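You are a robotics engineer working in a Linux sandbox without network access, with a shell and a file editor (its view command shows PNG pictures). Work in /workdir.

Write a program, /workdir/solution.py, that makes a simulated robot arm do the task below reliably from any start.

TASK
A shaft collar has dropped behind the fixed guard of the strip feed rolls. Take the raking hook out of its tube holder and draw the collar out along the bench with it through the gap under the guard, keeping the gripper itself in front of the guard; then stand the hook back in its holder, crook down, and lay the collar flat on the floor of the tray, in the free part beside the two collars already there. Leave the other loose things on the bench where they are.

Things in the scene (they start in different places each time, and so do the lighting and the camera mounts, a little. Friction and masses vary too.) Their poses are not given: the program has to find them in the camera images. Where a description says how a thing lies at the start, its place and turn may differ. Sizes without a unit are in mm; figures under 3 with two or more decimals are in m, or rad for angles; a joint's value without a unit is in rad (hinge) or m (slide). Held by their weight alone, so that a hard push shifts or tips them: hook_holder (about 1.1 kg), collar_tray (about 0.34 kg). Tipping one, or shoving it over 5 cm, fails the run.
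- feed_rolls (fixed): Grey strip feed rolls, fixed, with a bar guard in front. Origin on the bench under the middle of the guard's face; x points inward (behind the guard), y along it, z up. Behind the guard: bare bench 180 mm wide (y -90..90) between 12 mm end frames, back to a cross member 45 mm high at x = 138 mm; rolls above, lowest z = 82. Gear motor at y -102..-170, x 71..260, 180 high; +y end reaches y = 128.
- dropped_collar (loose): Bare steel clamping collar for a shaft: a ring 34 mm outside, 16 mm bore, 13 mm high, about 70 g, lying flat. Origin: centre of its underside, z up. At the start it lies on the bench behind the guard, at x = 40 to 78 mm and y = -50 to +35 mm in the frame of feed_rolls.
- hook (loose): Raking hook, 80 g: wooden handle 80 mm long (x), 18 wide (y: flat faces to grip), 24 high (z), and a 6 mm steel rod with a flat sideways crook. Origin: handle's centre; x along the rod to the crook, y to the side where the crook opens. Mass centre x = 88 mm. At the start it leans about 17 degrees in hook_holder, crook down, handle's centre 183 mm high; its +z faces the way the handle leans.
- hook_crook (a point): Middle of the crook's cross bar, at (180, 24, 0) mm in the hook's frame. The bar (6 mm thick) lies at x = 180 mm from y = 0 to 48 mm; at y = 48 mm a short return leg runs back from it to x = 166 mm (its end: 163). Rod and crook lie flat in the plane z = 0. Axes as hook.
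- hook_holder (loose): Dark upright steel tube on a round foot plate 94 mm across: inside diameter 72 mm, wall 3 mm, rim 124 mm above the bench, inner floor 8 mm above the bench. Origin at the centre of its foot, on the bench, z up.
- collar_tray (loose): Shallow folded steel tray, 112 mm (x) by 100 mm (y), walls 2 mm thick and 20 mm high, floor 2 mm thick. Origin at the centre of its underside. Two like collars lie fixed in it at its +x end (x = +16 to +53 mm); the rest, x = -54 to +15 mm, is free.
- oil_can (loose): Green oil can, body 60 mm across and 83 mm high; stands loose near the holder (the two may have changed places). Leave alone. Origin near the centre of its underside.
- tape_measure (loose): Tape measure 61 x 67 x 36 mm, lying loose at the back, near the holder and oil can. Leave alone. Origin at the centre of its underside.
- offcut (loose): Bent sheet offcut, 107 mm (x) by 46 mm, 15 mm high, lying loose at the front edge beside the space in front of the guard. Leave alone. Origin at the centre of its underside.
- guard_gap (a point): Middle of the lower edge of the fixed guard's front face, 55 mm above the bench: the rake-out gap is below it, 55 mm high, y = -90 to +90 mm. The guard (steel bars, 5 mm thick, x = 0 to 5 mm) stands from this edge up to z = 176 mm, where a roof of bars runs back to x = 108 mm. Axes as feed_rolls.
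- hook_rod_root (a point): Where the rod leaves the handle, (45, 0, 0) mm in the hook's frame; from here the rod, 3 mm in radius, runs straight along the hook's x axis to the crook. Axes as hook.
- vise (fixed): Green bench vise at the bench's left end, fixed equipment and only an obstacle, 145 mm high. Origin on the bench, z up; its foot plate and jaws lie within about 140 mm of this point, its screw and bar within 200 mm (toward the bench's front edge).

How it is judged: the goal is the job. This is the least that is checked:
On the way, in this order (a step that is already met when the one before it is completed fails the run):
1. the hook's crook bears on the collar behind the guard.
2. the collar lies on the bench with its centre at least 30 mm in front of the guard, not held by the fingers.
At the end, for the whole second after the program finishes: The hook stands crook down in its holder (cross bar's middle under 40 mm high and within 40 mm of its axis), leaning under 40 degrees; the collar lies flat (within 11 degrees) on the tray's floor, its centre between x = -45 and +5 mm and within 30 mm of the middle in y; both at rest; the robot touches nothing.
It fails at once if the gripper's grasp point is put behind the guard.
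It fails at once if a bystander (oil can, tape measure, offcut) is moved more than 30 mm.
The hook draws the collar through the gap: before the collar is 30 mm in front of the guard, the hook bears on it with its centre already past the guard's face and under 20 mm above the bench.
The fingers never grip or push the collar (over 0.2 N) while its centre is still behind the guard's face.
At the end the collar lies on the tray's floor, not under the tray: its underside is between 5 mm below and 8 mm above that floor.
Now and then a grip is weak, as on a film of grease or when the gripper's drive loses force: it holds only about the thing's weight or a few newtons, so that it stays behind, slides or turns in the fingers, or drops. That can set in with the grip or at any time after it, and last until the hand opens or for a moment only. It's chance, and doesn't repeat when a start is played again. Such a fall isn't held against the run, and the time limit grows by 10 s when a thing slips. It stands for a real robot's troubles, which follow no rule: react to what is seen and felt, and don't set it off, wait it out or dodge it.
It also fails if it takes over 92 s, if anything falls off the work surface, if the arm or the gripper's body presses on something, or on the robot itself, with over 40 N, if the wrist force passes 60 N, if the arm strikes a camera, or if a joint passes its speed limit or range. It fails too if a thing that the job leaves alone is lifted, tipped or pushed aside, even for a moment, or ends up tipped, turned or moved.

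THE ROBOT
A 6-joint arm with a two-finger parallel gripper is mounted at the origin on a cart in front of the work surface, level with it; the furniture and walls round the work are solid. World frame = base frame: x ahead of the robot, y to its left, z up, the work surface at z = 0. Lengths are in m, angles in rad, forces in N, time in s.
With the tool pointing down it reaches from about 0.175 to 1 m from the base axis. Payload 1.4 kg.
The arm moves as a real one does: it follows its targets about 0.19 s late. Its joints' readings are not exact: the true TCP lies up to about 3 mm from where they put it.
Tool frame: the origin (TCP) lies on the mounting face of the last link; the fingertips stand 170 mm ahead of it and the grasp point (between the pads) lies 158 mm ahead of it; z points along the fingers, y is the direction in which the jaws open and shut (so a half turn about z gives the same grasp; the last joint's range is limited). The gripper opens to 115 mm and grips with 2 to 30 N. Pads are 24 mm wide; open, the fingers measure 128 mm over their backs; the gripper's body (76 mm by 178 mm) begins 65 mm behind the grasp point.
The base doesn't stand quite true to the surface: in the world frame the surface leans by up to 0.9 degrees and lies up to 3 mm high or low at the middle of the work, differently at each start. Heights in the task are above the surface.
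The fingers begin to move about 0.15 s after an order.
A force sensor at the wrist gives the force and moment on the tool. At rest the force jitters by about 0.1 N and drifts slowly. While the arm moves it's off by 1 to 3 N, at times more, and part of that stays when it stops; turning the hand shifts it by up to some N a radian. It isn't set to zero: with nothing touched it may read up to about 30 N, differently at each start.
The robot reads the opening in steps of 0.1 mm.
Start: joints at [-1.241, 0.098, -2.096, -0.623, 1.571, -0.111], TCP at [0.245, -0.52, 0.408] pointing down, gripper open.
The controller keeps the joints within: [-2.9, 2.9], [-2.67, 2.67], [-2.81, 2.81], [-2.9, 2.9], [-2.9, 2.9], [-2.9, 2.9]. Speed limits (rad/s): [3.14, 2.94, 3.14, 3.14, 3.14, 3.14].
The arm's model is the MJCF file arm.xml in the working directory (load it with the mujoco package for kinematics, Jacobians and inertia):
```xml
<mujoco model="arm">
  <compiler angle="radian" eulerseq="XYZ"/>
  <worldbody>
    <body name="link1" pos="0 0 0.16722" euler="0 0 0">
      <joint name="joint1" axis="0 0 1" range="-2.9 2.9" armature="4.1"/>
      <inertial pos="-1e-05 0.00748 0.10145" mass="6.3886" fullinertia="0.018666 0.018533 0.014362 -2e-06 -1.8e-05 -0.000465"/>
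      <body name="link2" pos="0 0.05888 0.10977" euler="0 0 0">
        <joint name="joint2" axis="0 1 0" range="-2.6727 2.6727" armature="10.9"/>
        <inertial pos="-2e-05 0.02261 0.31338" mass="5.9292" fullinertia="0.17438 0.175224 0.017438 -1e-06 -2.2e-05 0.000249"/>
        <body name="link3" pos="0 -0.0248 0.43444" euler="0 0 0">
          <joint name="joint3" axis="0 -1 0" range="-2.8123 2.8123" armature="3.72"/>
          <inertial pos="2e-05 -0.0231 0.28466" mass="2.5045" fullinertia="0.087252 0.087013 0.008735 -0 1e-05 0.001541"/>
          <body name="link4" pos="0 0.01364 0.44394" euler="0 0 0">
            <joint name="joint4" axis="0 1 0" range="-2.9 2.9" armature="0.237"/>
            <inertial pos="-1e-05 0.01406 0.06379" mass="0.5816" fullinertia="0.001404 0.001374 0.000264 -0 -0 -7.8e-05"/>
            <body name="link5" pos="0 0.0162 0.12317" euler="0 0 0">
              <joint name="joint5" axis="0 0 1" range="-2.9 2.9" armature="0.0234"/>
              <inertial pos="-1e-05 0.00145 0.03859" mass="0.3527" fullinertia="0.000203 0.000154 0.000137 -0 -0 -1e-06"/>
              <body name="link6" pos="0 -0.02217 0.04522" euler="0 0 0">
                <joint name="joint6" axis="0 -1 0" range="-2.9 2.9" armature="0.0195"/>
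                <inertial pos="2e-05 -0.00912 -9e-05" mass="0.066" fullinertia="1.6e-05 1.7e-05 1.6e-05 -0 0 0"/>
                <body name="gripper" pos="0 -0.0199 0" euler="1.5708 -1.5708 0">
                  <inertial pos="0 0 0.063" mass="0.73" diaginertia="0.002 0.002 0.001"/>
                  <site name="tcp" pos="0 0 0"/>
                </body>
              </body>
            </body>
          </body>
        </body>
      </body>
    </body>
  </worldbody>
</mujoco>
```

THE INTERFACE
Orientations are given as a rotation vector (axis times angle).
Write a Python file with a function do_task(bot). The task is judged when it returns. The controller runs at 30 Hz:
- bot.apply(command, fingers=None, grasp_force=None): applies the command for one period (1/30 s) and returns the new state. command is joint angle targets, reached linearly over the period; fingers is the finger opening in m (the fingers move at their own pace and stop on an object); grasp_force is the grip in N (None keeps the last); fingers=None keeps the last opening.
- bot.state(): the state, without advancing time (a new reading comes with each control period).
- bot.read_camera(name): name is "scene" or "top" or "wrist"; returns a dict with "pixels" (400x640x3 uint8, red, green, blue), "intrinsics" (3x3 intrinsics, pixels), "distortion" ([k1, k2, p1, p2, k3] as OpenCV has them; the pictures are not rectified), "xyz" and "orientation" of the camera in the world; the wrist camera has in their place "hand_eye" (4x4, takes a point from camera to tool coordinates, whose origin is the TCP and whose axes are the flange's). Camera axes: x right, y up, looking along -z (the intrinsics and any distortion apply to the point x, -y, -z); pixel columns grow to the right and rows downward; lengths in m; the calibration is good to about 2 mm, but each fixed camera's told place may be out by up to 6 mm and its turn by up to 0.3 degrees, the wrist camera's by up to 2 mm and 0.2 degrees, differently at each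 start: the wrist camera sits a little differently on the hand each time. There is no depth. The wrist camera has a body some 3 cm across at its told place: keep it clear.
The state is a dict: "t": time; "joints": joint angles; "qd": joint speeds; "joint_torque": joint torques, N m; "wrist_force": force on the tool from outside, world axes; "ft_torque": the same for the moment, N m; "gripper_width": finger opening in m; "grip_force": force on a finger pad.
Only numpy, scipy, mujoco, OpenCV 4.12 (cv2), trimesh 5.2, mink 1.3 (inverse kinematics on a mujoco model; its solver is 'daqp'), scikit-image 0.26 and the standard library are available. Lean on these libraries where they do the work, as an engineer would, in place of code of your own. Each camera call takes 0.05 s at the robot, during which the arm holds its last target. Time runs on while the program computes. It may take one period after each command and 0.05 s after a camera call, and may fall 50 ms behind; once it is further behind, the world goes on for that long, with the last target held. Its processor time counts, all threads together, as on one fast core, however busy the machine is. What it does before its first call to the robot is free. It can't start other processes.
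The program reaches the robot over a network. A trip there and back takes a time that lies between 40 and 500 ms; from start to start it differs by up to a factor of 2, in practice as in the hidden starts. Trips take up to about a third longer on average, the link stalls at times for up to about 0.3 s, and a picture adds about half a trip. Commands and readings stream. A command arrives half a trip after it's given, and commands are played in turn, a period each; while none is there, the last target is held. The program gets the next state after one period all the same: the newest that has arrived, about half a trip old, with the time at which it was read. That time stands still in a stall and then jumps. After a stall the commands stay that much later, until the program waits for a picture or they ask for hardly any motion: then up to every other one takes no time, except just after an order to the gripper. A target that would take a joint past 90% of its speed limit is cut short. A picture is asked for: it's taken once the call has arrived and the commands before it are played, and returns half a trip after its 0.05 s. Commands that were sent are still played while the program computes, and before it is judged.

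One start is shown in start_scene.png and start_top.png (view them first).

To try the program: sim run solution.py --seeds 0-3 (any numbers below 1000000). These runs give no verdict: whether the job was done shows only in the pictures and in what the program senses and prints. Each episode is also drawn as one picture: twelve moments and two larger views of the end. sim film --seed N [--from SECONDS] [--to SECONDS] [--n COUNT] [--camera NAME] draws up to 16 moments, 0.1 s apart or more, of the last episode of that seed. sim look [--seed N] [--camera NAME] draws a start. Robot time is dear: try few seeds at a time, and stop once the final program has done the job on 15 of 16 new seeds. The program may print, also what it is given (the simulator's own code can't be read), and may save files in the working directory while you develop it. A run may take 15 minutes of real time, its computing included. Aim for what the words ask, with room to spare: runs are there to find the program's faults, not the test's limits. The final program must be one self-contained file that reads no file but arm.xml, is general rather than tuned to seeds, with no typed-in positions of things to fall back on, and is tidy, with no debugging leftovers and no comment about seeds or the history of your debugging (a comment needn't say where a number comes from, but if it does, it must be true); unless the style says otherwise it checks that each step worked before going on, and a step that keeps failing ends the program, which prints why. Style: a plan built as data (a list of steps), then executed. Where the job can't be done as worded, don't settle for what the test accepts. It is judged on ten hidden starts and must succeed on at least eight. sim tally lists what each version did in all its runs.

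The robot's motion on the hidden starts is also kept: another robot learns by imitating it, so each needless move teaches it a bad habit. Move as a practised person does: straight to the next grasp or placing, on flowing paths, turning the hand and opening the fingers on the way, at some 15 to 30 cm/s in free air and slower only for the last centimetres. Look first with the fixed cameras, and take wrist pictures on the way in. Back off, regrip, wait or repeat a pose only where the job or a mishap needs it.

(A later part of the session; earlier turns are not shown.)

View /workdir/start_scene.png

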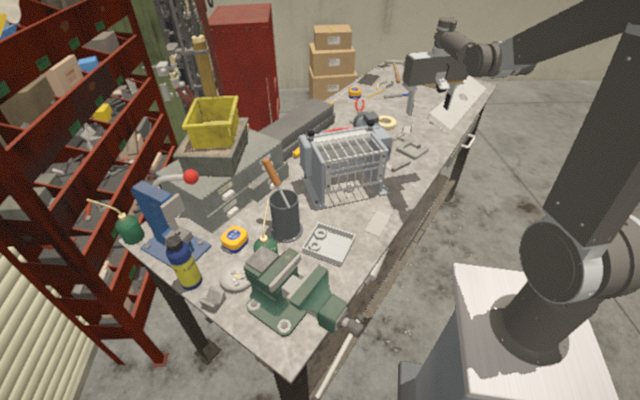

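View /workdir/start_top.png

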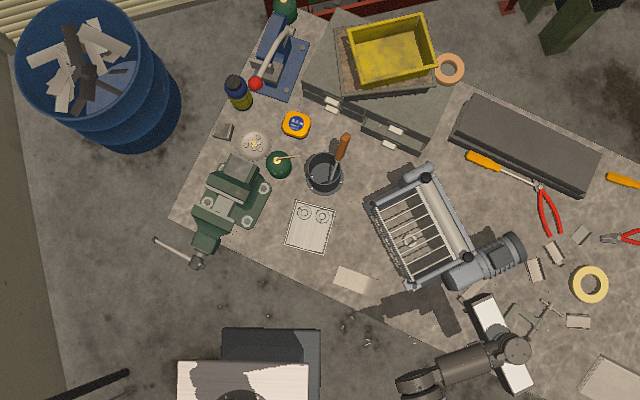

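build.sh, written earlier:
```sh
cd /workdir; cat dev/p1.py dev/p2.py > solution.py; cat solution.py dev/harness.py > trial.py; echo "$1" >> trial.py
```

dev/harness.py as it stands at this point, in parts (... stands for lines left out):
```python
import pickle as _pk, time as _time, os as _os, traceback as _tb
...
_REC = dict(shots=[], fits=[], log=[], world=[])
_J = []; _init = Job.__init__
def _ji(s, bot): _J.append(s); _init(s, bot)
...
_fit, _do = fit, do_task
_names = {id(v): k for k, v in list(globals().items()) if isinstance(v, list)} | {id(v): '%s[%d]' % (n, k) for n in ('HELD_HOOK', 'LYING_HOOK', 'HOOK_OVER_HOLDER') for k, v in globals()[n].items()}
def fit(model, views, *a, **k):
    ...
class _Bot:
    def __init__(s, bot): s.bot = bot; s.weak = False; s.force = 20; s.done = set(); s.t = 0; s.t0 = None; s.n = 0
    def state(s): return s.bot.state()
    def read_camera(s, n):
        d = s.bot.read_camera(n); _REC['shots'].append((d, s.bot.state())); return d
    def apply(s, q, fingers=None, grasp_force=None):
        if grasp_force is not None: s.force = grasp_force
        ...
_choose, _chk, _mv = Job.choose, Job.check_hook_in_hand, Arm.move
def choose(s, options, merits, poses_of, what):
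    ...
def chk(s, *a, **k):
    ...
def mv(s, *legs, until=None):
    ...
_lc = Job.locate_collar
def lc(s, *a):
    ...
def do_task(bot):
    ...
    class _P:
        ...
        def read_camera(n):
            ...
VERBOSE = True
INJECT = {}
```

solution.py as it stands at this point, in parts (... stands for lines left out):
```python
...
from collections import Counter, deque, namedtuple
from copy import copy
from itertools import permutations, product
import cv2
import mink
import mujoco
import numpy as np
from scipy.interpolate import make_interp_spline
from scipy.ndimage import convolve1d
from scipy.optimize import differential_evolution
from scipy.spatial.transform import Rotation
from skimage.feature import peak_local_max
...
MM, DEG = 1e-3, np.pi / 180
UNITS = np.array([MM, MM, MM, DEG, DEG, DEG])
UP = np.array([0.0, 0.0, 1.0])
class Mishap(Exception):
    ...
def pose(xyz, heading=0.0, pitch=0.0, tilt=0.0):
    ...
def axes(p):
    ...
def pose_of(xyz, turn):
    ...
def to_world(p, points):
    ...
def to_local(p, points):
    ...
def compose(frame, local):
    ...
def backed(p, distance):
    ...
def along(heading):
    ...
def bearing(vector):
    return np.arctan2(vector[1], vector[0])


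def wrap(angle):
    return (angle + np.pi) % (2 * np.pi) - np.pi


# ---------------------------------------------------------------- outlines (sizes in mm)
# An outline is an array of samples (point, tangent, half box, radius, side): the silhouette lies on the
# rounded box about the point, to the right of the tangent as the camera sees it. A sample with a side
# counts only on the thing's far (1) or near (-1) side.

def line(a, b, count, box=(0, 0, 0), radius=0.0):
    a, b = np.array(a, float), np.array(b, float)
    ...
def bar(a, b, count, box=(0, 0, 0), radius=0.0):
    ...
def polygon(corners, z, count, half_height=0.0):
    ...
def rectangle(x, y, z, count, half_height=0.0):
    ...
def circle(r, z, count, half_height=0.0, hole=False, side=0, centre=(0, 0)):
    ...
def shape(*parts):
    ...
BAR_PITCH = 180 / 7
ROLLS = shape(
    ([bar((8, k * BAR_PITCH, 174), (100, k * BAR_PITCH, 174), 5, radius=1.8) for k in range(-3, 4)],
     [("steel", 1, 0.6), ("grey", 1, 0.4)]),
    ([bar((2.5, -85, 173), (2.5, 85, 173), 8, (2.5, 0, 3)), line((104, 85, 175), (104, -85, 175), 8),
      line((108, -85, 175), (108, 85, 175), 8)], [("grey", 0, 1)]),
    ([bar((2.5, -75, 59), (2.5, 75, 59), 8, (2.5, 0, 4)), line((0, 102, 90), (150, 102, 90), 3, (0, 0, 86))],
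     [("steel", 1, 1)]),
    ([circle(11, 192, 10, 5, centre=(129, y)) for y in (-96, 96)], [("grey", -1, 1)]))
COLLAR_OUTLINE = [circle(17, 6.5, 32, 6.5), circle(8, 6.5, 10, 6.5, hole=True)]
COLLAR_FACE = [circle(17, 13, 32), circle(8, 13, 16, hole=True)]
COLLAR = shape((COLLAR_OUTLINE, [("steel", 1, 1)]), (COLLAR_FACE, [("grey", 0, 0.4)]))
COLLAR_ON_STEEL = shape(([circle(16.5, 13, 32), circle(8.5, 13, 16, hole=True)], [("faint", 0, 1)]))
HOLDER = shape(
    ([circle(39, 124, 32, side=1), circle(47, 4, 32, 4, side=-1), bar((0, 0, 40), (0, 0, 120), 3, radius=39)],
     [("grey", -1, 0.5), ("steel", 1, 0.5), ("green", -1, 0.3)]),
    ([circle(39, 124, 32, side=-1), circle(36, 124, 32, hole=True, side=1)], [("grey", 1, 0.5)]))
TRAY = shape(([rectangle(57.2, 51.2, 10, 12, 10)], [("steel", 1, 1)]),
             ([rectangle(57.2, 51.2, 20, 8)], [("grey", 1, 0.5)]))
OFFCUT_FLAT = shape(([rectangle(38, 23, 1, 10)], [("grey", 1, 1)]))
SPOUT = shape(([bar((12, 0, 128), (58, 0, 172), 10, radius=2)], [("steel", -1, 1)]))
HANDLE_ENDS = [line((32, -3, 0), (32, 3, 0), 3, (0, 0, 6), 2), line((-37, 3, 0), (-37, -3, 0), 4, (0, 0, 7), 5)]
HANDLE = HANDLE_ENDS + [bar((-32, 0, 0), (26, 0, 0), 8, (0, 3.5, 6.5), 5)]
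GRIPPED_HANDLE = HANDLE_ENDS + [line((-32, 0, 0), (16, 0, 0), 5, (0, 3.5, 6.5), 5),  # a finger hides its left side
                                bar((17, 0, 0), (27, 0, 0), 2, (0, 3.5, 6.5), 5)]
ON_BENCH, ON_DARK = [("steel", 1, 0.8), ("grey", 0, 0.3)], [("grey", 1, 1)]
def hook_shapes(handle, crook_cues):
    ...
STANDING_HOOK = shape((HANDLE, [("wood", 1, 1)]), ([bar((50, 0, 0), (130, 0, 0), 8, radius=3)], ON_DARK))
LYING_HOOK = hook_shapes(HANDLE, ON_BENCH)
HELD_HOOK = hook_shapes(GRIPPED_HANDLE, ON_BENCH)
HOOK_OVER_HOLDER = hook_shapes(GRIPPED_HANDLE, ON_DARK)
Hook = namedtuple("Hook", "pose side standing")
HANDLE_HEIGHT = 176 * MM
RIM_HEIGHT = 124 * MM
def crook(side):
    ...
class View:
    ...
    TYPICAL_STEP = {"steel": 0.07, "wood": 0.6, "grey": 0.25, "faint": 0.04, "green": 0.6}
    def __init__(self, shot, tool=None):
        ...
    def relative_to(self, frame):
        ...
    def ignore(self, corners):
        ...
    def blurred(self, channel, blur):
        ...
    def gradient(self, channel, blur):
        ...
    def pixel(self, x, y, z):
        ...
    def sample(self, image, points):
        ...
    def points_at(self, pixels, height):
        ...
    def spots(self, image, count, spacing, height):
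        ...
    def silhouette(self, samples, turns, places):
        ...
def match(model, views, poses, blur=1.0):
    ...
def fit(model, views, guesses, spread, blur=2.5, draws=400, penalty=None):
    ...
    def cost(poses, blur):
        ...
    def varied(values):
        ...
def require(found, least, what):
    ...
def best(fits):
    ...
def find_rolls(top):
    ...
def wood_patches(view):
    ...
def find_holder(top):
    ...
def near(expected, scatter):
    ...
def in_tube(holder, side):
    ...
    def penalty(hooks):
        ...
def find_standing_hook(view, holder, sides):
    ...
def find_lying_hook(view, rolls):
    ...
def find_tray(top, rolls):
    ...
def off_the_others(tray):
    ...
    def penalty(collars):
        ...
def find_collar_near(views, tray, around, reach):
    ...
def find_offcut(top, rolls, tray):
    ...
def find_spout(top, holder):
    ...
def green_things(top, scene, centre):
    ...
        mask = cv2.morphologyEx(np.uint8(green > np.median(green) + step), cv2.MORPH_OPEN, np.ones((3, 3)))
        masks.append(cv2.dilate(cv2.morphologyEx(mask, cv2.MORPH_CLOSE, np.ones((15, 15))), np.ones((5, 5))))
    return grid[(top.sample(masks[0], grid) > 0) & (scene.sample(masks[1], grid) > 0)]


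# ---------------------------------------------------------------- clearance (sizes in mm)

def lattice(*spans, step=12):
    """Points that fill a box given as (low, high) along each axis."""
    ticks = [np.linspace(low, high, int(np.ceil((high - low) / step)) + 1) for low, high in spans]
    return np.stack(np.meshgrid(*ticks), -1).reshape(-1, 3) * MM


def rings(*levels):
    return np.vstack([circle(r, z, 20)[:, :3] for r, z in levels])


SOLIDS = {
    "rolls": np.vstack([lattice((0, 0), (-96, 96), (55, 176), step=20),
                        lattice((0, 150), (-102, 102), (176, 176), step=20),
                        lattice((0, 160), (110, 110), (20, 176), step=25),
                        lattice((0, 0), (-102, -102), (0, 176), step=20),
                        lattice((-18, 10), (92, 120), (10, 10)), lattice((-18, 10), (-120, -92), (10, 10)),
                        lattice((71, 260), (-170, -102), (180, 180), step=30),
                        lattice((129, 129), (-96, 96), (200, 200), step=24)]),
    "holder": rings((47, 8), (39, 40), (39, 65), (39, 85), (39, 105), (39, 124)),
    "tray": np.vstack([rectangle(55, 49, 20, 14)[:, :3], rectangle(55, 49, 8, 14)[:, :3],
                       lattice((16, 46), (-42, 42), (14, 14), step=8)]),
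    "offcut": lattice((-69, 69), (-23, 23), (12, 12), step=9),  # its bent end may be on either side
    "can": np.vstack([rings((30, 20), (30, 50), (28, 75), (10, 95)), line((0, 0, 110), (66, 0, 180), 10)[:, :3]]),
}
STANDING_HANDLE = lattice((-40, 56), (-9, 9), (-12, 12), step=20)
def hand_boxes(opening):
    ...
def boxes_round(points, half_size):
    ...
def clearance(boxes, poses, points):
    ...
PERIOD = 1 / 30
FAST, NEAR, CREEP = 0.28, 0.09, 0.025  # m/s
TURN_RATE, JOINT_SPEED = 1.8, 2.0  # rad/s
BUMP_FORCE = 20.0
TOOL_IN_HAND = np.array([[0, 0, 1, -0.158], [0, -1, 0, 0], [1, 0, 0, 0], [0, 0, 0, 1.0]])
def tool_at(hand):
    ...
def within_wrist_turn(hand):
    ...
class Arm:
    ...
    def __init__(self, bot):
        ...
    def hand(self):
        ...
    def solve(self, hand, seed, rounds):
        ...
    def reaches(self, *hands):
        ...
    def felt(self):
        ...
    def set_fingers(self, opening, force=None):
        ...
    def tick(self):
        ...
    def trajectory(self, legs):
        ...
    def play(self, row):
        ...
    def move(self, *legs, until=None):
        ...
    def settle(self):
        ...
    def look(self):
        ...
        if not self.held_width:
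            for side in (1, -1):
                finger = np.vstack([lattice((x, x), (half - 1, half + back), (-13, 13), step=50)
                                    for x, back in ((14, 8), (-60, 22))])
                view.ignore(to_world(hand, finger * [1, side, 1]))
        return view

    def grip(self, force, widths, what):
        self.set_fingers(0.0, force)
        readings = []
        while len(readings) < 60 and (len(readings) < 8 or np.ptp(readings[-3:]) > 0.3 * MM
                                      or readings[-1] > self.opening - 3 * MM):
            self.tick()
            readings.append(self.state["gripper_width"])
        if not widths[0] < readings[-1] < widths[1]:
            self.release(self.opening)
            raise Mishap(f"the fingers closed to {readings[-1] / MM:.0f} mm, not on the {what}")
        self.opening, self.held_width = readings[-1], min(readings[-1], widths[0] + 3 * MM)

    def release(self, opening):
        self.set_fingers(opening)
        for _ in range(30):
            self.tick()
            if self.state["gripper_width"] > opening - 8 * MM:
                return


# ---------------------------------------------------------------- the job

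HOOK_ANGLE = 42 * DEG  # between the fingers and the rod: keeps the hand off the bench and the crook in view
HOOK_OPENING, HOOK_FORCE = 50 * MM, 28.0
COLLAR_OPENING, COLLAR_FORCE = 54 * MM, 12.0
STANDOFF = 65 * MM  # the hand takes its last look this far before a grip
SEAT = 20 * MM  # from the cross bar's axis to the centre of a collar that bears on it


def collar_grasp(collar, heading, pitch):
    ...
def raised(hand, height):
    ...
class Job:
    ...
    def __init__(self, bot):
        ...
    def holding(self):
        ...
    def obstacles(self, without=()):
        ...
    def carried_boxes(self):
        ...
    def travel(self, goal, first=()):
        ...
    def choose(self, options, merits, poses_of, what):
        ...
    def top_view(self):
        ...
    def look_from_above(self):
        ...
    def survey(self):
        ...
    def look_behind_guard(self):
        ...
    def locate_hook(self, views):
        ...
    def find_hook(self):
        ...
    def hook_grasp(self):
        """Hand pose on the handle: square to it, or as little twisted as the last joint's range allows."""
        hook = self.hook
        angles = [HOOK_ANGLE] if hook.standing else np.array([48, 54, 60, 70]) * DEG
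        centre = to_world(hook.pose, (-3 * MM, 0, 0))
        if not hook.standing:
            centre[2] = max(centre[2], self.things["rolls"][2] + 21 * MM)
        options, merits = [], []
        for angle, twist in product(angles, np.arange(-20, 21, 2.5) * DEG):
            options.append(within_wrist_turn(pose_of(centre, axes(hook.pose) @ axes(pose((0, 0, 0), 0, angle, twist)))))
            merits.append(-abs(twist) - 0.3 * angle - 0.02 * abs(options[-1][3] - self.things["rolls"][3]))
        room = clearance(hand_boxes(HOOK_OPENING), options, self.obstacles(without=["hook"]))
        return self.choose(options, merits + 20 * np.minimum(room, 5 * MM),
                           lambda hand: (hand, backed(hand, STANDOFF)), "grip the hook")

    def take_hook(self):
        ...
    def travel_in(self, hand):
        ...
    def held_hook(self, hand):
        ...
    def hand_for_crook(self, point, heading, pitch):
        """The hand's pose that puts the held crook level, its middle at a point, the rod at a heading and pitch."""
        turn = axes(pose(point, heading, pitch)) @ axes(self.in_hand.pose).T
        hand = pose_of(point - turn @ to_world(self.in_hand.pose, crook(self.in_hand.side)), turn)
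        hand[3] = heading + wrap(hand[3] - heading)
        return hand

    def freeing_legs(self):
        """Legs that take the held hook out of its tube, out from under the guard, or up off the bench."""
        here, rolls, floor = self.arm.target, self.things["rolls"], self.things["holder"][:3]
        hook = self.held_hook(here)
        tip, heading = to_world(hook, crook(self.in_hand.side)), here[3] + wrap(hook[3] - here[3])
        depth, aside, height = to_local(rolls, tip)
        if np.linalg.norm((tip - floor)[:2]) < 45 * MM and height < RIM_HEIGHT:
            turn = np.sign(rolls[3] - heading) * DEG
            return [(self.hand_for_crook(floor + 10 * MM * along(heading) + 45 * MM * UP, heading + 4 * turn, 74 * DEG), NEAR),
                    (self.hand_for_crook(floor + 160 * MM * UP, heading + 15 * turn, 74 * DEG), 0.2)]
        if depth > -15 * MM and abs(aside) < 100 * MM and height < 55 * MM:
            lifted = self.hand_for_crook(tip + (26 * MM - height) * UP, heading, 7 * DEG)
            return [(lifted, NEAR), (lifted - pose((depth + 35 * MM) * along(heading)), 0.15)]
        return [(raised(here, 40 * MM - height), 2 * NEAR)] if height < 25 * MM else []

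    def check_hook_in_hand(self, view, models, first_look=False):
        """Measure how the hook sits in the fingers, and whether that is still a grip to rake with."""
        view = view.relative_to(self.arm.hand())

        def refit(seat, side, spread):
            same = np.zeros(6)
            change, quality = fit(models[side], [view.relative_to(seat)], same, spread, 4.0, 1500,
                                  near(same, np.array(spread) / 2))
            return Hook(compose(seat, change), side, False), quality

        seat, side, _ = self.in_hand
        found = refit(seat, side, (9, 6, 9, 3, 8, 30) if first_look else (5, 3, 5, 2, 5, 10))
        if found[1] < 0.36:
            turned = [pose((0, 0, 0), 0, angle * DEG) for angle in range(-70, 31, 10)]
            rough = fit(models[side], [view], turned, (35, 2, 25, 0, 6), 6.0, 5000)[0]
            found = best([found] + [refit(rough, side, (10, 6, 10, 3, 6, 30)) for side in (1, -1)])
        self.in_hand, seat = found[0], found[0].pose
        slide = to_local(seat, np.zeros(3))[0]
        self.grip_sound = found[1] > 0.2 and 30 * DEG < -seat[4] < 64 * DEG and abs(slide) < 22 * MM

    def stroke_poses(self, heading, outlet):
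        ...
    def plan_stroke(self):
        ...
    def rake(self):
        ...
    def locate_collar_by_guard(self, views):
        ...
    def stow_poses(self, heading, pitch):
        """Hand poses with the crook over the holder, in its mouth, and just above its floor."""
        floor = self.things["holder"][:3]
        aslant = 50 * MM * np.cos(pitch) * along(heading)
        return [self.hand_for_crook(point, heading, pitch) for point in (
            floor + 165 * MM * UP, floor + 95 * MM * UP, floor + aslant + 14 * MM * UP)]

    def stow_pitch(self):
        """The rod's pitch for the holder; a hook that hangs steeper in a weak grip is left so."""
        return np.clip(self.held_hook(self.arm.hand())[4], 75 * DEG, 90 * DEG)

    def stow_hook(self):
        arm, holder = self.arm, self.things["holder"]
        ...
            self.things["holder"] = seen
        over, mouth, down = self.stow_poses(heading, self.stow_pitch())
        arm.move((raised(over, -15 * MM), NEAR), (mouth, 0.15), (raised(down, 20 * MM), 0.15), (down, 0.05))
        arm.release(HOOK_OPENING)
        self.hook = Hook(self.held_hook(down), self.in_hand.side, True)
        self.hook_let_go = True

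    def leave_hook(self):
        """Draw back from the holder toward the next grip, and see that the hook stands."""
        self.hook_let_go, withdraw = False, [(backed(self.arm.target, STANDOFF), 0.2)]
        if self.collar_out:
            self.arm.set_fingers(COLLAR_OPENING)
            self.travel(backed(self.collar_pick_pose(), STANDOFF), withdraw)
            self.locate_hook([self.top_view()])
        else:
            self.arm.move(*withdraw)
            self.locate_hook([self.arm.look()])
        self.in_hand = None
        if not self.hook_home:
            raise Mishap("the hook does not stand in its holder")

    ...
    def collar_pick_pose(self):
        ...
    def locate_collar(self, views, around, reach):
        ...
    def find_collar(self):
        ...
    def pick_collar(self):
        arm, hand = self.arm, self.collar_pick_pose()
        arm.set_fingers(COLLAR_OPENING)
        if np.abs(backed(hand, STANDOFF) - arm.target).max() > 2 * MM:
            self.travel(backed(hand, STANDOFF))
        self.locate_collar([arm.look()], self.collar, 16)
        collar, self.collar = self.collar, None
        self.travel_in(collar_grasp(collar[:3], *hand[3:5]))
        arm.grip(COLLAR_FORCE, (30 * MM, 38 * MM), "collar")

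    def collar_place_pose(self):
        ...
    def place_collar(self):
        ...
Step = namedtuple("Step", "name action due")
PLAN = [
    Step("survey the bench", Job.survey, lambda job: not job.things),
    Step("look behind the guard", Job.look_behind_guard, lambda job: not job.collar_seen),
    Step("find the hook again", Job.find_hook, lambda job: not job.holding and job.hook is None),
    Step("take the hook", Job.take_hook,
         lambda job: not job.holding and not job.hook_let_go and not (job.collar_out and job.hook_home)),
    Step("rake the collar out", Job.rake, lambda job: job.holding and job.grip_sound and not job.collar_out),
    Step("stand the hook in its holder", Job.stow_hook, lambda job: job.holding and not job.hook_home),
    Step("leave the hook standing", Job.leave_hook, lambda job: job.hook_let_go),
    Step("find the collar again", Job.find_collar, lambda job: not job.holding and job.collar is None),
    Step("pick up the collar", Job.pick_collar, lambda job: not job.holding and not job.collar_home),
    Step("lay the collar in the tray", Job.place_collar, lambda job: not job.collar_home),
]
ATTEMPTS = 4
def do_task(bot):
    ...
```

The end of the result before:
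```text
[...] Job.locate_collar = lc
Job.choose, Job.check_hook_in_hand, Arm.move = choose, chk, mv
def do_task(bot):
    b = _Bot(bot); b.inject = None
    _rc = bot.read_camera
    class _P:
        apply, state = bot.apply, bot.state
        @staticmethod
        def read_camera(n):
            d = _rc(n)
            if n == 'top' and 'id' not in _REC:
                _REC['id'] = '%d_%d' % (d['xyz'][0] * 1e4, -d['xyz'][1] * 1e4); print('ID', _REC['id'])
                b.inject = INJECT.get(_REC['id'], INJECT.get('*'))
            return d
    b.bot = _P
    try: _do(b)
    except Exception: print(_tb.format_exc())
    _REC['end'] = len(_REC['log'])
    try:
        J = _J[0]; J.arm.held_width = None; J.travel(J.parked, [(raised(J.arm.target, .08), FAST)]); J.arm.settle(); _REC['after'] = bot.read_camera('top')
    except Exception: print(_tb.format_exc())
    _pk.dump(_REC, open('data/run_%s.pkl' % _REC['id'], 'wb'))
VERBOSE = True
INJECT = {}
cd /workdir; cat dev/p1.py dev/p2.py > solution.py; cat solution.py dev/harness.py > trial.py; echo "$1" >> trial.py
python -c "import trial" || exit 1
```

```bash
cd /workdir && sim film --seed 6 --from 14 --to 26 --n 16 --camera scene; sim tally | tail -40
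```

```text
picture: /workdir/pics/part_1_6.png
version 1, cap.py: 8 runs, on seeds 0-7; peak wrist force 0 N, highest fall 0 mm, largest shift of a thing to be left alone 0 mm
version 2, ex.py: 2 runs, on seeds 0-1; peak wrist force 1 N, highest fall 0 mm, largest shift of a thing to be left alone 0 mm
version 3, trial.py: 2 runs, on seeds 0-1; peak wrist force 46 N, highest fall 9 mm, largest shift of a thing to be left alone 0 mm
version 4, trial.py: 4 runs, on seeds 0-3; peak wrist force 5 N, highest fall 0 mm, largest shift of a thing to be left alone 0 mm
version 5, trial.py: 5 runs, on seeds 1,4-7; peak wrist force 0 N, highest fall 0 mm, largest shift of a thing to be left alone 0 mm
version 6, trial.py: 5 runs, on seeds 1,4-7; peak wrist force 8 N, highest fall 2 mm, largest shift of a thing to be left alone 0 mm
version 7, trial.py: 4 runs, on seeds 0-3; peak wrist force 6 N, highest fall 509 mm, largest shift of a thing to be left alone 0 mm
version 8, trial.py: 4 runs, on seeds 4-7; peak wrist force 51 N, highest fall 65 mm, largest shift of a thing to be left alone 2 mm
The program as it stands hasn't run.
```

View /workdir/pics/part_1_6.png

```bash
cd /workdir && sim film --seed 6 --from 14 --to 26 --n 16 --camera wrist
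```

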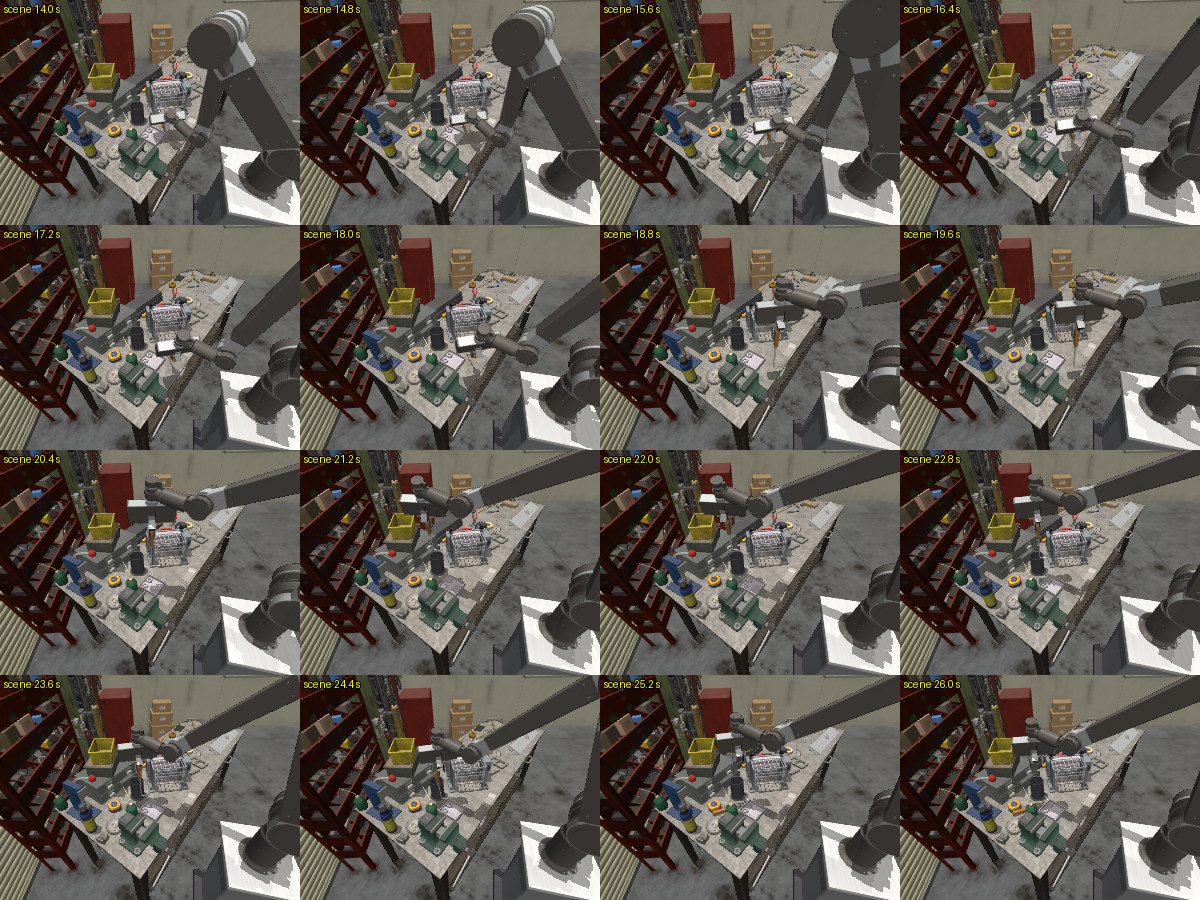

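```text
picture: /workdir/pics/part_2_6.png
```

View /workdir/pics/part_2_6.png

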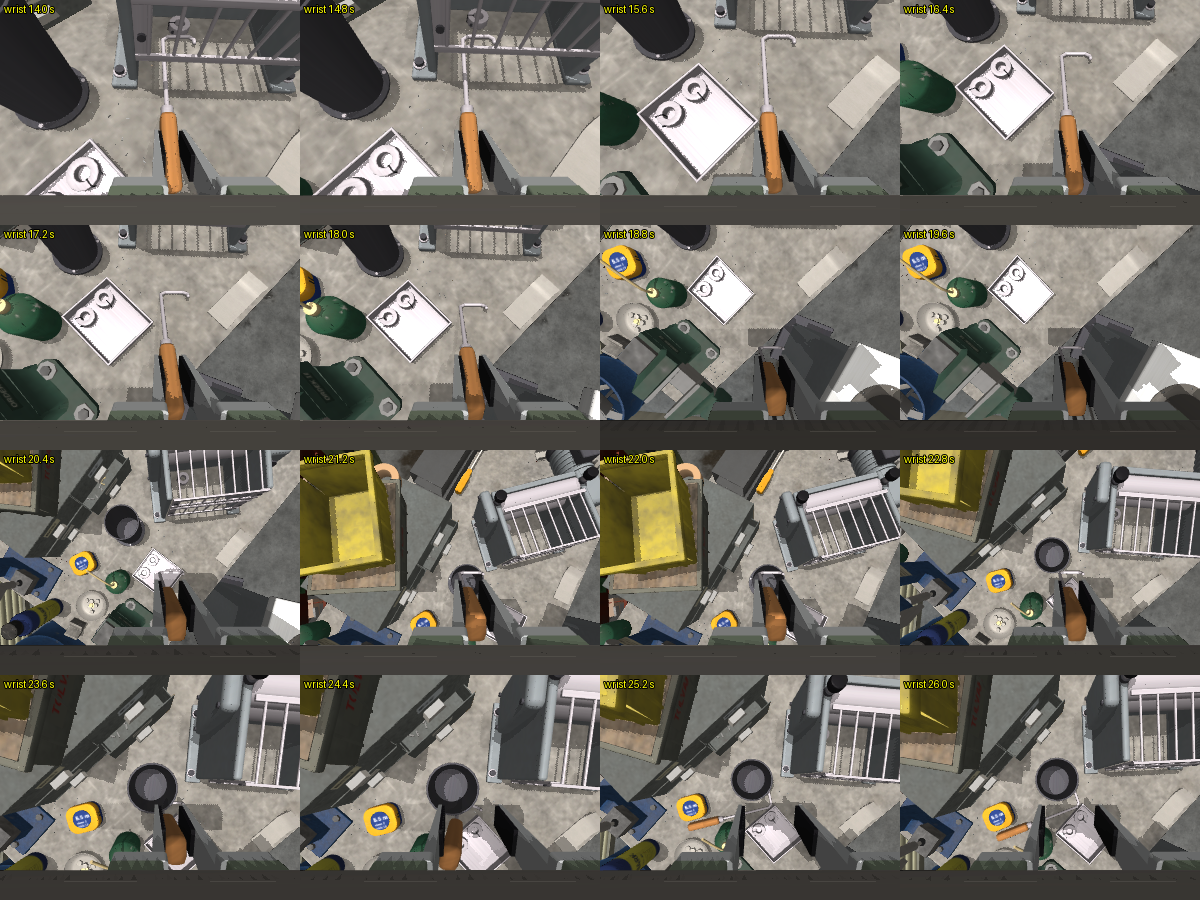

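```bash
cd /workdir && cat > /tmp/e.py <<'EOF'
def rep(path, a, b):
    s = open(path).read(); assert s.count(a) == 1, (s.count(a), a); open(path, 'w').write(s.replace(a, b))
def between(path, a, b, new):
    s = open(path).read(); i = s.index(a); j = s.index(b, i); open(path, 'w').write(s[:i] + new + s[j:])
P1, P2, H = 'dev/p1.py', 'dev/p2.py', 'dev/harness.py'
EOF
cp /tmp/e.py dev/e.py
python - <<'EOF'
exec(open('dev/e.py').read())
between(P2, "    def grip(self", "    def release(self", '''    def grip(self, force, widths, what):
        self.set_fingers(0.0, force)
        readings = {}  # by their time, as a stalled link repeats the last one
        for _ in range(75):
            self.tick()
            width = readings[self.state["t"]] = self.state["gripper_width"]
            if width < self.opening - 3 * MM and np.ptp(list(readings.values())[-3:]) < 0.3 * MM:
                break
        if not widths[0] < width < widths[1]:
            self.release(self.opening)
            raise Mishap(f"the fingers closed to {width / MM:.0f} mm, not on the {what}")
        self.opening, self.held_width = width, min(width, widths[0] + 3 * MM)

''')
rep(P2, "self.locate_collar([arm.look()], self.collar, 16)", "self.locate_collar([arm.look()], self.collar, 26)")
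rep(H, "d = s.bot.read_camera(n); _REC['shots'].append((d, s.bot.state())); return d",
 "d = s.bot.read_camera(n); _REC['shots'].append((d, s.bot.state()))\n        if s.done: _pk.dump(_REC, open('data/run_%s.pkl' % _REC['id'], 'wb'))\n        return d")
EOF
cat dev/show.py; ls data | head -40
sh dev/build.sh "INJECT={'3855_2176':(1,7.8,99),'3768_2019':(1,3.0,99,1.99)}" && sim run trial.py --seeds 6-7 2>&1 | cut -c1-170
```

```text
import sys,pickle;sys.path.insert(0,'/workdir');sys.path.insert(0,'/workdir/dev')
import solution;sys.modules["program"]=solution
import solution as S,numpy as np,cv2;from draw import overlay
R=pickle.load(open(f'/workdir/data/run_{sys.argv[1]}.pkl','rb'))
sel=[int(a) for a in sys.argv[2:]];idx=sel or range(2,len(R['shots']));k=2 if sel else 1;ims=[]
for i in idx:
    d,st=R['shots'][i];v=S.View(d,np.eye(4) if 'hand_eye' in d else None);im=cv2.resize(d['pixels'][...,::-1],None,fx=k,fy=k,interpolation=cv2.INTER_CUBIC);base=im.copy()
    for name,vs,r in R['fits']:
        for j,e,t in vs:
            if j==i:
                v.eye,v.turn=e,t;m=eval('S.'+name)
                o=overlay(S,v,[(m,r[0])],k);ch=(o!=base).any(2);im[ch]=o[ch]
    cv2.putText(im,'%d t=%.1f'%(i,st['t']),(5,20),0,.6,(0,255,255),2);ims.append(im)
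n=(2 if len(ims)>1 else 1) if sel else 3
while len(ims)%n:ims.append(0*ims[0])
cv2.imwrite('/tmp/a.png',np.vstack([np.hstack(ims[i:i+n]) for i in range(0,len(ims),n)]))
cap0.pkl
cap1.pkl
cap2.pkl
cap3.pkl
cap4.pkl
cap5.pkl
cap6.pkl
cap7.pkl
ex_3861.pkl
ex_4033.pkl
run_3625_2138.pkl
run_3654_2077.pkl
run_3679_2161.pkl
run_3768_2019.pkl
run_3855_2176.pkl
run_3861_1947.pkl
run_4003_1915.pkl
run_4033_1923.pkl
seed 6: ran (38.63 s, 1.94 s of it while the program computed)
  peaks (forces smoothed over 0.04 s; joint_speed as a share of its limit): {'wrist_N': 5.77, 'joint_speed': 0.62}
  printed:
      0.0 s  survey the bench
    ID 3855_2176
      0.0 s  look behind the guard
          fit ROLLS          [ 444.7 -337.7    2.9  -70.3    0.     0. ] 0.37 72ms
          fit COLLAR         [ 491.8 -385.3    2.9    0.     0.     0. ] 0.46 56ms
      2.7 s  take the hook
          choose grip the hook [ 648. -307.  178.  128.  105.    3.] room [28. 48.] 
          fit HOLDER         [ 628.6 -257.6    2.9    0.     0.     0. ] 0.14 68ms
          fit STANDING_HOOK  [ 644.5 -304.6  181.5  127.5   66.1    2.5] 0.70 136ms
          choose grip the hook [ 645. -305.  184.  127.  108.    2.] room [33. 49.] 
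      6.9 s  rake the collar out
          choose rake [ 428. -130.   80.  -70.   58.    0.] room [26. 23. 25. 24. 18.] [-85.  20.   0.]
          fit HELD_HOOK[-1]  [ 2.8  0.9 -1.9 -0.3 -0.1  2.3] 0.50 128ms
          in hand [  5.6   0.9   2.5   1.3 -42.2   1.9] w 18.2 True
          choose rake [ 426. -129.   83.  -69.   58.   -2.] room [22. 24. 24. 24. 19.] [-85.  20.   0.]
          touch True dz to end 4.5
       INJECT (1, 7.8, 99) 14.1583
          fit HELD_HOOK[-1]  [-0.9  0.3 -0.4  1.1 -0.8 -2.9] 0.13 96ms
          fit HELD_HOOK[-1]  [  5.3   1.    0.3   0.  -26.    0. ] 0.45 76ms
          fit HELD_HOOK[1]   [ 0.4  0.  -0.6 -0.5 -0.6 -2. ] 0.29 68ms
          fit HELD_HOOK[-1]  [ 0.1  0.1 -0.2 -0.1  0.1 -1.1] 0.46 68ms
          in hand [  5.5   1.1   0.2  -0.6 -25.9  -0.9] w 18.0 False
          fit COLLAR         [ 428.7 -234.     2.9    0.     0.     0. ] 0.39 24ms
     16.9 s  stand the hook in its holder
          fit HELD_HOOK[-1]  [ 0.2 -1.1  0.  -1.3  3.6 -1.4] 0.12 128ms
          fit HELD_HOOK[-1]  [ 4.1  1.5 -5.9  0.  -1.9  0. ] 0.34 116ms
          fit HELD_HOOK[1]   [-0.5  0.   0.7 -0.3 -0.4 -7.1] 0.27 104ms
          fit HELD_HOOK[-1]  [-0.8  0.4  0.6 -0.5  0.2 -1.2] 0.36 100ms
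          in hand [ 3.3  1.9 -5.4 -0.6 -1.7 -1.2] w 18.0 False
          choose stand the hook in its holder [ 649. -251.  351.  -73.   90.    1.] room [136.  90.  78.] 
          fit HOOK_OVER_HOLDER[-1] [0.2 0.4 0.3 0.1 0.  2. ] 0.50 180ms
          in hand [ 3.5  2.4 -5.1 -0.4 -1.7  0.9] w 18.0 False
          fit HOLDER         [ 628.8 -257.     2.9    0.     0.     0. ] 0.21 28ms
     23.4 s  leave the hook standing
          choose grip the collar [ 428. -232.   21.  -70.   78.    0.] room [22. 40.] 
          fit STANDING_HOOK  [ 666.8 -214.9  178.6 -140.8   61.5   -5. ] 0.22 75ms
          fit STANDING_HOOK  [ 670.1 -218.   172.5 -129.3   61.4    5. ] 0.67 56ms
     25.5 s  pick up the collar
          choose grip the collar [ 428. -232.   21.  -70.   78.    0.] room [16. 40.] 
          fit COLLAR         [ 425.6 -216.8    2.9    0.     0.     0. ] 0.07 40ms
             failed: cannot see the collar
     26.0 s  find the collar again
          fit COLLAR         [ 405.4 -172.1    2.9    0.     0.     0. ] 0.56 80ms
          fit COLLAR         [ 378.3 -207.1    2.9    0.     0.     0. ] 0.20 80ms
          collar in tray frame [-93.7 -63.8   0. ]
     27.2 s  pick up the collar
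          choose grip the collar [ 405. -172.   18.  -10.   90.    0.] room [16. 48.] 
          fit COLLAR         [ 405.2 -174.1    2.9    0.     0.     0. ] 0.57 44ms
          collar in tray frame [-93.1 -65.7   0. ]
     30.4 s  lay the collar in the tray
          choose lay the collar down [ 499. -143.   20.   -9.   90.    0.] room [12. 13.] 
          fit TRAY           [ 516.7 -153.5    4.7  -23.6    0.     0. ] 0.45 76ms
          touch False dz to end 1.6
          fit COLLAR         [ 502.8 -137.9    4.7    0.     0.     0. ] 0.11 40ms
          collar in tray frame [-18.5  -0.7   2. ]
     34.5 s  done
seed 7: ran (48.23 s, 2.44 s of it while the program computed)
  peaks (forces smoothed over 0.04 s; joint_speed as a share of its limit): {'wrist_N': 4.75, 'joint_speed': 0.61}
  printed:
      0.0 s  survey the bench
    ID 3768_2019
      0.0 s  look behind the guard
          fit ROLLS          [ 463.  -389.4   -4.7  -67.5    0.     0. ] 0.35 136ms
          fit COLLAR         [ 506.2 -426.1   -4.7    0.     0.     0. ] 0.43 56ms
      2.6 s  take the hook
          choose grip the hook [ 612. -319.  174.  128.  106.    2.] room [21. 54.] 
          fit HOLDER         [ 594.6 -266.2   -4.7    0.     0.     0. ] 0.17 60ms
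          fit STANDING_HOOK  [ 611.1 -316.   175.4  125.3   65.     2.7] 0.65 107ms
          choose grip the hook [ 612. -317.  178.  125.  107.    3.] room [22. 61.] 
      6.9 s  rake the collar out
          choose rake [ 410. -191.   73.  -57.   58.    0.] room [30. 21. 21. 22. 49.] [-85. -10.   0.]
       INJECT (1, 3.0, 99, 1.99) 9.3917
          fit HELD_HOOK[-1]  [-2.3 -0.6 -1.  -0.2  2.5  4.9] 0.09 128ms
          fit HELD_HOOK[-1]  [10.1 -0.4 -8.   0.   4.6  0. ] 0.44 116ms
          fit HELD_HOOK[1]   [-0.3  0.1  0.  -0.1  0.6 -0.3] 0.24 108ms
          fit HELD_HOOK[-1]  [-0.4  0.1  0.3 -0.1  0.2 -0.7] 0.44 104ms
          in hand [ 9.7 -0.3 -7.7 -0.1  4.8 -0.7] w 18.0 False
             failed: the hook has shifted in the fingers
     10.9 s  stand the hook in its holder
          fit HELD_HOOK[-1]  [ 0.5  0.3  0.1  0.3 -0.1 -0.8] 0.41 124ms
          in hand [10.1  0.1 -7.7  0.3  4.8 -1.5] w 18.0 False
          choose stand the hook in its holder [ 619. -262.  351.  -66.   85.   -0.] room [159.  90.  57.] 
          fit HOOK_OVER_HOLDER[-1] [-0.3  0.4  0.1  1.8  0.3 -1. ] 0.39 124ms
          in hand [ 9.8  0.5 -7.6  2.2  5.1 -2.3] w 18.0 False
          fit HOLDER         [ 593.6 -263.2   -4.7    0.     0.     0. ] 0.20 48ms
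     17.1 s  leave the hook standing
          fit STANDING_HOOK  [ 636.4 -251.1  178.3 -207.8   79.5    2.5] 0.24 108ms
          fit STANDING_HOOK  [ 641.1 -246.5  170.6 -138.5   65.5    1.4] 0.54 96ms
     18.2 s  take the hook
          choose grip the hook [ 642. -246.  173. -138.  108.    1.] room [31. 74.] 
          fit HOLDER         [ 595.8 -263.9   -4.7    0.     0.     0. ] 0.20 32ms
          fit STANDING_HOOK  [ 643.7 -250.9  175.9 -144.1   65.6    1.9] 0.66 68ms
          choose grip the hook [ 645. -250.  179. -144.  108.    2.] room [36. 76.] 
     21.6 s  rake the collar out
          choose rake [ 410. -191.   73.  -57.   58.    0.] room [30. 21. 20. 22. 49.] [-85. -10.   0.]
          fit HELD_HOOK[-1]  [-0.7  0.7 -0.8 -0.3  2.3 -1.8] 0.44 124ms
          in hand [  2.3   0.7   0.9  -1.4 -39.7  -1.2] w 17.9 True
          fit COLLAR         [ 506.8 -424.4   -4.7    0.     0.     0. ] 0.31 84ms
          fit COLLAR         [ 507.9 -430.1   -4.7    0.     0.     0. ] 0.44 88ms
          choose rake [ 410. -192.   73.  -58.   56.    2.] room [30. 23. 21. 22. 48.] [-85. -10.   0.]
          touch True dz to end 6.4
          fit HELD_HOOK[-1]  [-0.1  0.1  0.2  0.1 -1.   0.7] 0.44 127ms
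          in hand [  2.1   0.8   1.   -0.9 -40.7  -0.7] w 17.9 True
          fit COLLAR         [ 429.4 -317.    -4.7    0.     0.     0. ] 0.44 36ms
     30.9 s  stand the hook in its holder
          choose stand the hook in its holder [ 605. -213.  336.  -75.  116.    0.] room [148.  94.  40.] 
          fit HOOK_OVER_HOLDER[-1] [-0.   0.1 -0.1 -0.  -0.  -0.1] 0.47 112ms
          in hand [  2.2   0.8   1.   -1.  -40.8  -0.8] w 17.9 True
          fit HOLDER         [ 594.9 -262.8   -4.7    0.     0.     0. ] 0.14 44ms
     35.8 s  leave the hook standing
          choose grip the collar [ 429. -315.   13.  -67.   78.    0.] room [16. 40.] 
          fit STANDING_HOOK  [ 596.9 -211.3  174.9 -103.5   69.1   -5. ] 0.25 100ms
          fit STANDING_HOOK  [ 601.7 -215.7  175.4  -86.9   64.8    5. ] 0.72 76ms
     37.7 s  pick up the collar
          choose grip the collar [ 429. -315.   13.  -67.   78.    0.] room [16. 40.] 
          fit COLLAR         [ 428.1 -316.3   -4.7    0.     0.     0. ] 0.54 40ms
          collar in tray frame [  51.1 -126.1    0. ]
     39.7 s  lay the collar in the tray
          choose lay the collar down [ 466. -176.   15.  -45.   78.    0.] room [16. 43.] 
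          fit TRAY           [ 481.2 -186.3    0.3  -45.3    0.     0. ] 0.41 72ms
          touch False dz to end 2.0
          fit COLLAR         [ 469.3 -172.3    0.3    0.     0.     0. ] 0.16 40ms
          collar in tray frame [-18.5   2.2   2. ]
     44.2 s  done
seed 6 drawn, picture: /workdir/pics/film_36_6.png
seed 7 drawn, picture: /workdir/pics/film_36_7.png
2 run
```

```bash
cd /workdir && python - <<'EOF'
exec(open('dev/e.py').read())
between(P2, "    def freeing_legs(self)", "    def check_hook_in_hand", '''    def freeing_legs(self):
        """Legs that take the held hook out of its tube, out from under the guard, or up off the bench."""
        here, rolls, floor = self.arm.target, self.things["rolls"], self.things["holder"][:3]
        hook = self.held_hook(here)
        tip, heading = to_world(hook, crook(self.in_hand.side)), here[3] + wrap(hook[3] - here[3])
        depth, aside, height = to_local(rolls, tip)
        if np.linalg.norm((tip - floor)[:2]) < 45 * MM and height < RIM_HEIGHT:
            turn, off_wall = np.sign(rolls[3] - heading) * DEG, floor + 10 * MM * along(heading)
            return [(self.hand_for_crook(off_wall + 45 * MM * UP, heading + 4 * turn, 74 * DEG), NEAR),
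                    (self.hand_for_crook(floor + 160 * MM * UP, heading + 15 * turn, 74 * DEG), 0.2)]
        legs, pitch = [], hook[4]
        if depth > -15 * MM and abs(aside) < 100 * MM and height < 55 * MM:
            lifted, pitch = tip + (26 * MM - height) * UP, 7 * DEG
            tip = lifted - (depth + 50 * MM) * along(heading)
            legs = [(self.hand_for_crook(point, heading, pitch), speed) for point, speed in ((lifted, NEAR), (tip, 0.15))]
        if height < 70 * MM and not self.grip_sound:  # stand it up about its crook, which would otherwise drag
            pitches = pitch + np.array([1, 2, 3, 3]) / 3 * (HANGING - pitch)
            return legs + [(self.hand_for_crook(tip + lift * MM * UP, heading, steep), 0.2)
                           for lift, steep in zip((6, 12, 18, 70), pitches)]
        return legs or ([(raised(here, 40 * MM - height), 2 * NEAR)] if height < 25 * MM else [])

''')
rep(P2, '''            found = best([found] + [refit(rough, side, (10, 6, 10, 3, 6, 30)) for side in (1, -1)])
        self.in_hand, seat = found[0], found[0].pose
        slide = to_local(seat, np.zeros(3))[0]
        self.grip_sound = found[1] > 0.2 and 30 * DEG < -seat[4] < 64 * DEG and abs(slide) < 22 * MM
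''', '''            shifted = best(refit(rough, side, (10, 6, 10, 3, 6, 30)) for side in (1, -1))
            found = shifted if shifted[1] > found[1] + 0.04 else found
        seen = found[1] > 0.22
        if seen:
            self.in_hand, seat = found[0], found[0].pose
        slide = to_local(seat, np.zeros(3))[0]
        self.grip_sound = seen and 30 * DEG < -seat[4] < 64 * DEG and abs(slide) < 22 * MM
''')
between(P2, "    def stow_pitch(self)", "    def leave_hook", '''    def stow_heading(self, pitch):
        """The way for the hook to lean in its holder that leaves most room for the hand and the handle."""
        holder, points = self.things["holder"], self.obstacles(without=["holder"])
        handle = boxes_round(lattice((-30, 50), (0, 0), (0, 0), step=20) - crook(self.in_hand.side), 12 * MM)
        headings, merits = bearing(holder) + np.r_[-160:-39:10, 40:161:10] * DEG, []
        for heading in headings:
            leaning = pose(holder[:3] + 20 * MM * along(heading) + 11 * MM * UP, heading, 63 * DEG)
            room = min(clearance(handle, leaning, points)[0],
                       clearance(self.carried_boxes(), self.stow_poses(heading, pitch), points).min())
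            merits.append(min(room, 25 * MM) - 0.004 * abs(heading - self.arm.target[3]))
        return self.choose(headings, merits, lambda h: self.stow_poses(h, pitch), "stand the hook in its holder")

    def stow_hook(self):
        arm, pitch = self.arm, LEANING if self.grip_sound else HANGING
        heading = self.stow_heading(pitch)
        over, first = self.stow_poses(heading, pitch)[0], self.freeing_legs()
        for _ in range(3):  # a second look is needed only if the hook has shifted on the way
            self.travel(raised(over, 0 if self.grip_sound else 25 * MM), first)
            view, expected, first = arm.look(), over, ()
            self.check_hook_in_hand(view, HOOK_OVER_HOLDER)
            holder, quality = fit(HOLDER, [view], self.things["holder"], (10, 10))
            if quality > 0.06:
                self.things["holder"] = holder
            pitch = np.clip(self.held_hook(arm.hand())[4], LEANING, 90 * DEG)
            over, mouth, down = self.stow_poses(heading, pitch)
            if np.linalg.norm((over - expected)[:2]) < 18 * MM:
                break
        else:
            raise Mishap("the hook does not keep still in the fingers")
        arm.move((raised(over, -15 * MM), NEAR), (mouth, 0.15), (raised(down, 20 * MM), 0.15), (down, 0.05))
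        arm.release(HOOK_OPENING)
        self.hook = Hook(self.held_hook(down), self.in_hand.side, True)
        self.hook_let_go = True

''')
rep(P2, "HOOK_OPENING, HOOK_FORCE =", "LEANING, HANGING = 75 * DEG, 87 * DEG  # the rod's pitch into the holder, in a sound grip and in a weak one\nHOOK_OPENING, HOOK_FORCE =")
rep(P2, '''        return self.choose(options, merits + 20 * np.minimum(room, 5 * MM),
                           lambda hand: (hand, backed(hand, STANDOFF)), "grip the hook")''',
'''        fits_in = room > -4 * MM
        return self.choose(np.array(options)[fits_in], (merits + 20 * np.minimum(room, 5 * MM))[fits_in],
                           lambda hand: (hand, backed(hand, STANDOFF)), "grip the hook")''')
# lattice belongs with the geometry
s = open(P2).read(); i = s.index("def lattice("); j = s.index("def rings(")
blk = s[i:j]; open(P2, 'w').write(s[:i] + s[j:])
rep(P1, "# ---------------------------------------------------------------- outlines", blk.replace("(low, high) along each axis.", "(low, high) in mm along each axis.") + "# ---------------------------------------------------------------- outlines")
EOF
sh dev/build.sh "INJECT={'3855_2176':(1,7.8,99),'3679_2161':(1,3.0,99),'4003_1915':(1,10.3,99)}; VERBOSE=False" && sim run trial.py --seeds 2,4,6 2>&1 | cut -c1-170; awk 'length>120{print FILENAME": "FNR": "length}' solution.py
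```

```text
seed 2: ran (47.14 s, 2.21 s of it while the program computed)
  peaks (forces smoothed over 0.04 s; joint_speed as a share of its limit): {'wrist_N': 4.46, 'joint_speed': 0.58}
  printed:
      0.0 s  survey the bench
    ID 3679_2161
      0.0 s  look behind the guard
      2.5 s  take the hook
      6.5 s  rake the collar out
       INJECT (1, 3.0, 99) 9.0417
          in hand [ 9.5 -0.4 -8.7  0.1  6.6 -0.8] w 18.0 False
             failed: the hook has shifted in the fingers
     10.5 s  stand the hook in its holder
          in hand [ 9.1  0.1 -8.5  1.6  6.7  0.1] w 18.0 False
     15.5 s  leave the hook standing
     16.6 s  take the hook
     20.1 s  rake the collar out
          in hand [ -0.1   0.7   4.1  -1.7 -37.6  -1.8] w 18.4 True
          touch True dz to end 2.6
          in hand [ -0.8   0.7   4.4  -1.9 -37.9  -1.7] w 18.2 True
     29.8 s  stand the hook in its holder
          in hand [ -1.1   0.8   4.5  -1.7 -37.6  -1.2] w 18.2 True
     34.6 s  leave the hook standing
     36.7 s  pick up the collar
          collar in tray frame [   2.7 -135.6    0. ]
     38.7 s  lay the collar in the tray
          touch False dz to end 1.8
          collar in tray frame [-20.   -0.7   2. ]
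     43.1 s  done
seed 4: ran (35.62 s, 1.54 s of it while the program computed)
  peaks (forces smoothed over 0.04 s; joint_speed as a share of its limit): {'wrist_N': 8.58, 'joint_speed': 0.61}
  printed:
      0.0 s  survey the bench
    ID 4003_1915
      0.0 s  look behind the guard
      2.6 s  take the hook
      7.0 s  rake the collar out
          in hand [  4.8   1.1   3.1  -3.8 -40.3  -3.8] w 18.3 True
          touch True dz to end 4.5
       INJECT (1, 10.3, 99) 16.8417
          in hand [  5.9   1.4   0.4  -0.4 -25.5  -0.1] w 18.0 False
     17.6 s  stand the hook in its holder
          in hand [  5.8   1.7   0.3   0.2 -24.2   1.7] w 18.0 False
     23.5 s  leave the hook standing
     25.6 s  pick up the collar
          collar in tray frame [ -22.  -104.3    0. ]
     27.5 s  lay the collar in the tray
          touch True dz to end 2.2
          collar in tray frame [-18.5  -0.7   2. ]
     31.6 s  done
seed 6: ran (35.22 s, 1.55 s of it while the program computed)
  peaks (forces smoothed over 0.04 s; joint_speed as a share of its limit): {'wrist_N': 5.89, 'joint_speed': 0.62}
  printed:
      0.0 s  survey the bench
    ID 3855_2176
      0.0 s  look behind the guard
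      2.5 s  take the hook
      6.6 s  rake the collar out
          in hand [  5.6   1.1   2.5   2.2 -41.4   3.3] w 18.2 True
       INJECT (1, 7.8, 99) 13.9333
          touch True dz to end 3.7
          in hand [  4.9   1.3   0.6  -0.5 -25.3  -0.2] w 18.0 False
     16.8 s  stand the hook in its holder
          in hand [  5.    1.3   0.4  -2.3 -24.7  -2.9] w 18.0 False
     22.7 s  leave the hook standing
     24.8 s  pick up the collar
          collar in tray frame [ -49.4 -110.5    0. ]
     26.8 s  lay the collar in the tray
          touch False dz to end 1.6
          collar in tray frame [-18.5  -0.7   2. ]
     31.1 s  done
seed 2 drawn, picture: /workdir/pics/film_39_2.png
seed 4 drawn, picture: /workdir/pics/film_39_4.png
seed 6 drawn, picture: /workdir/pics/film_39_6.png
3 run
solution.py: 725: 122
solution.py: 801: 121
solution.py: 841: 122
solution.py: 919: 127
```

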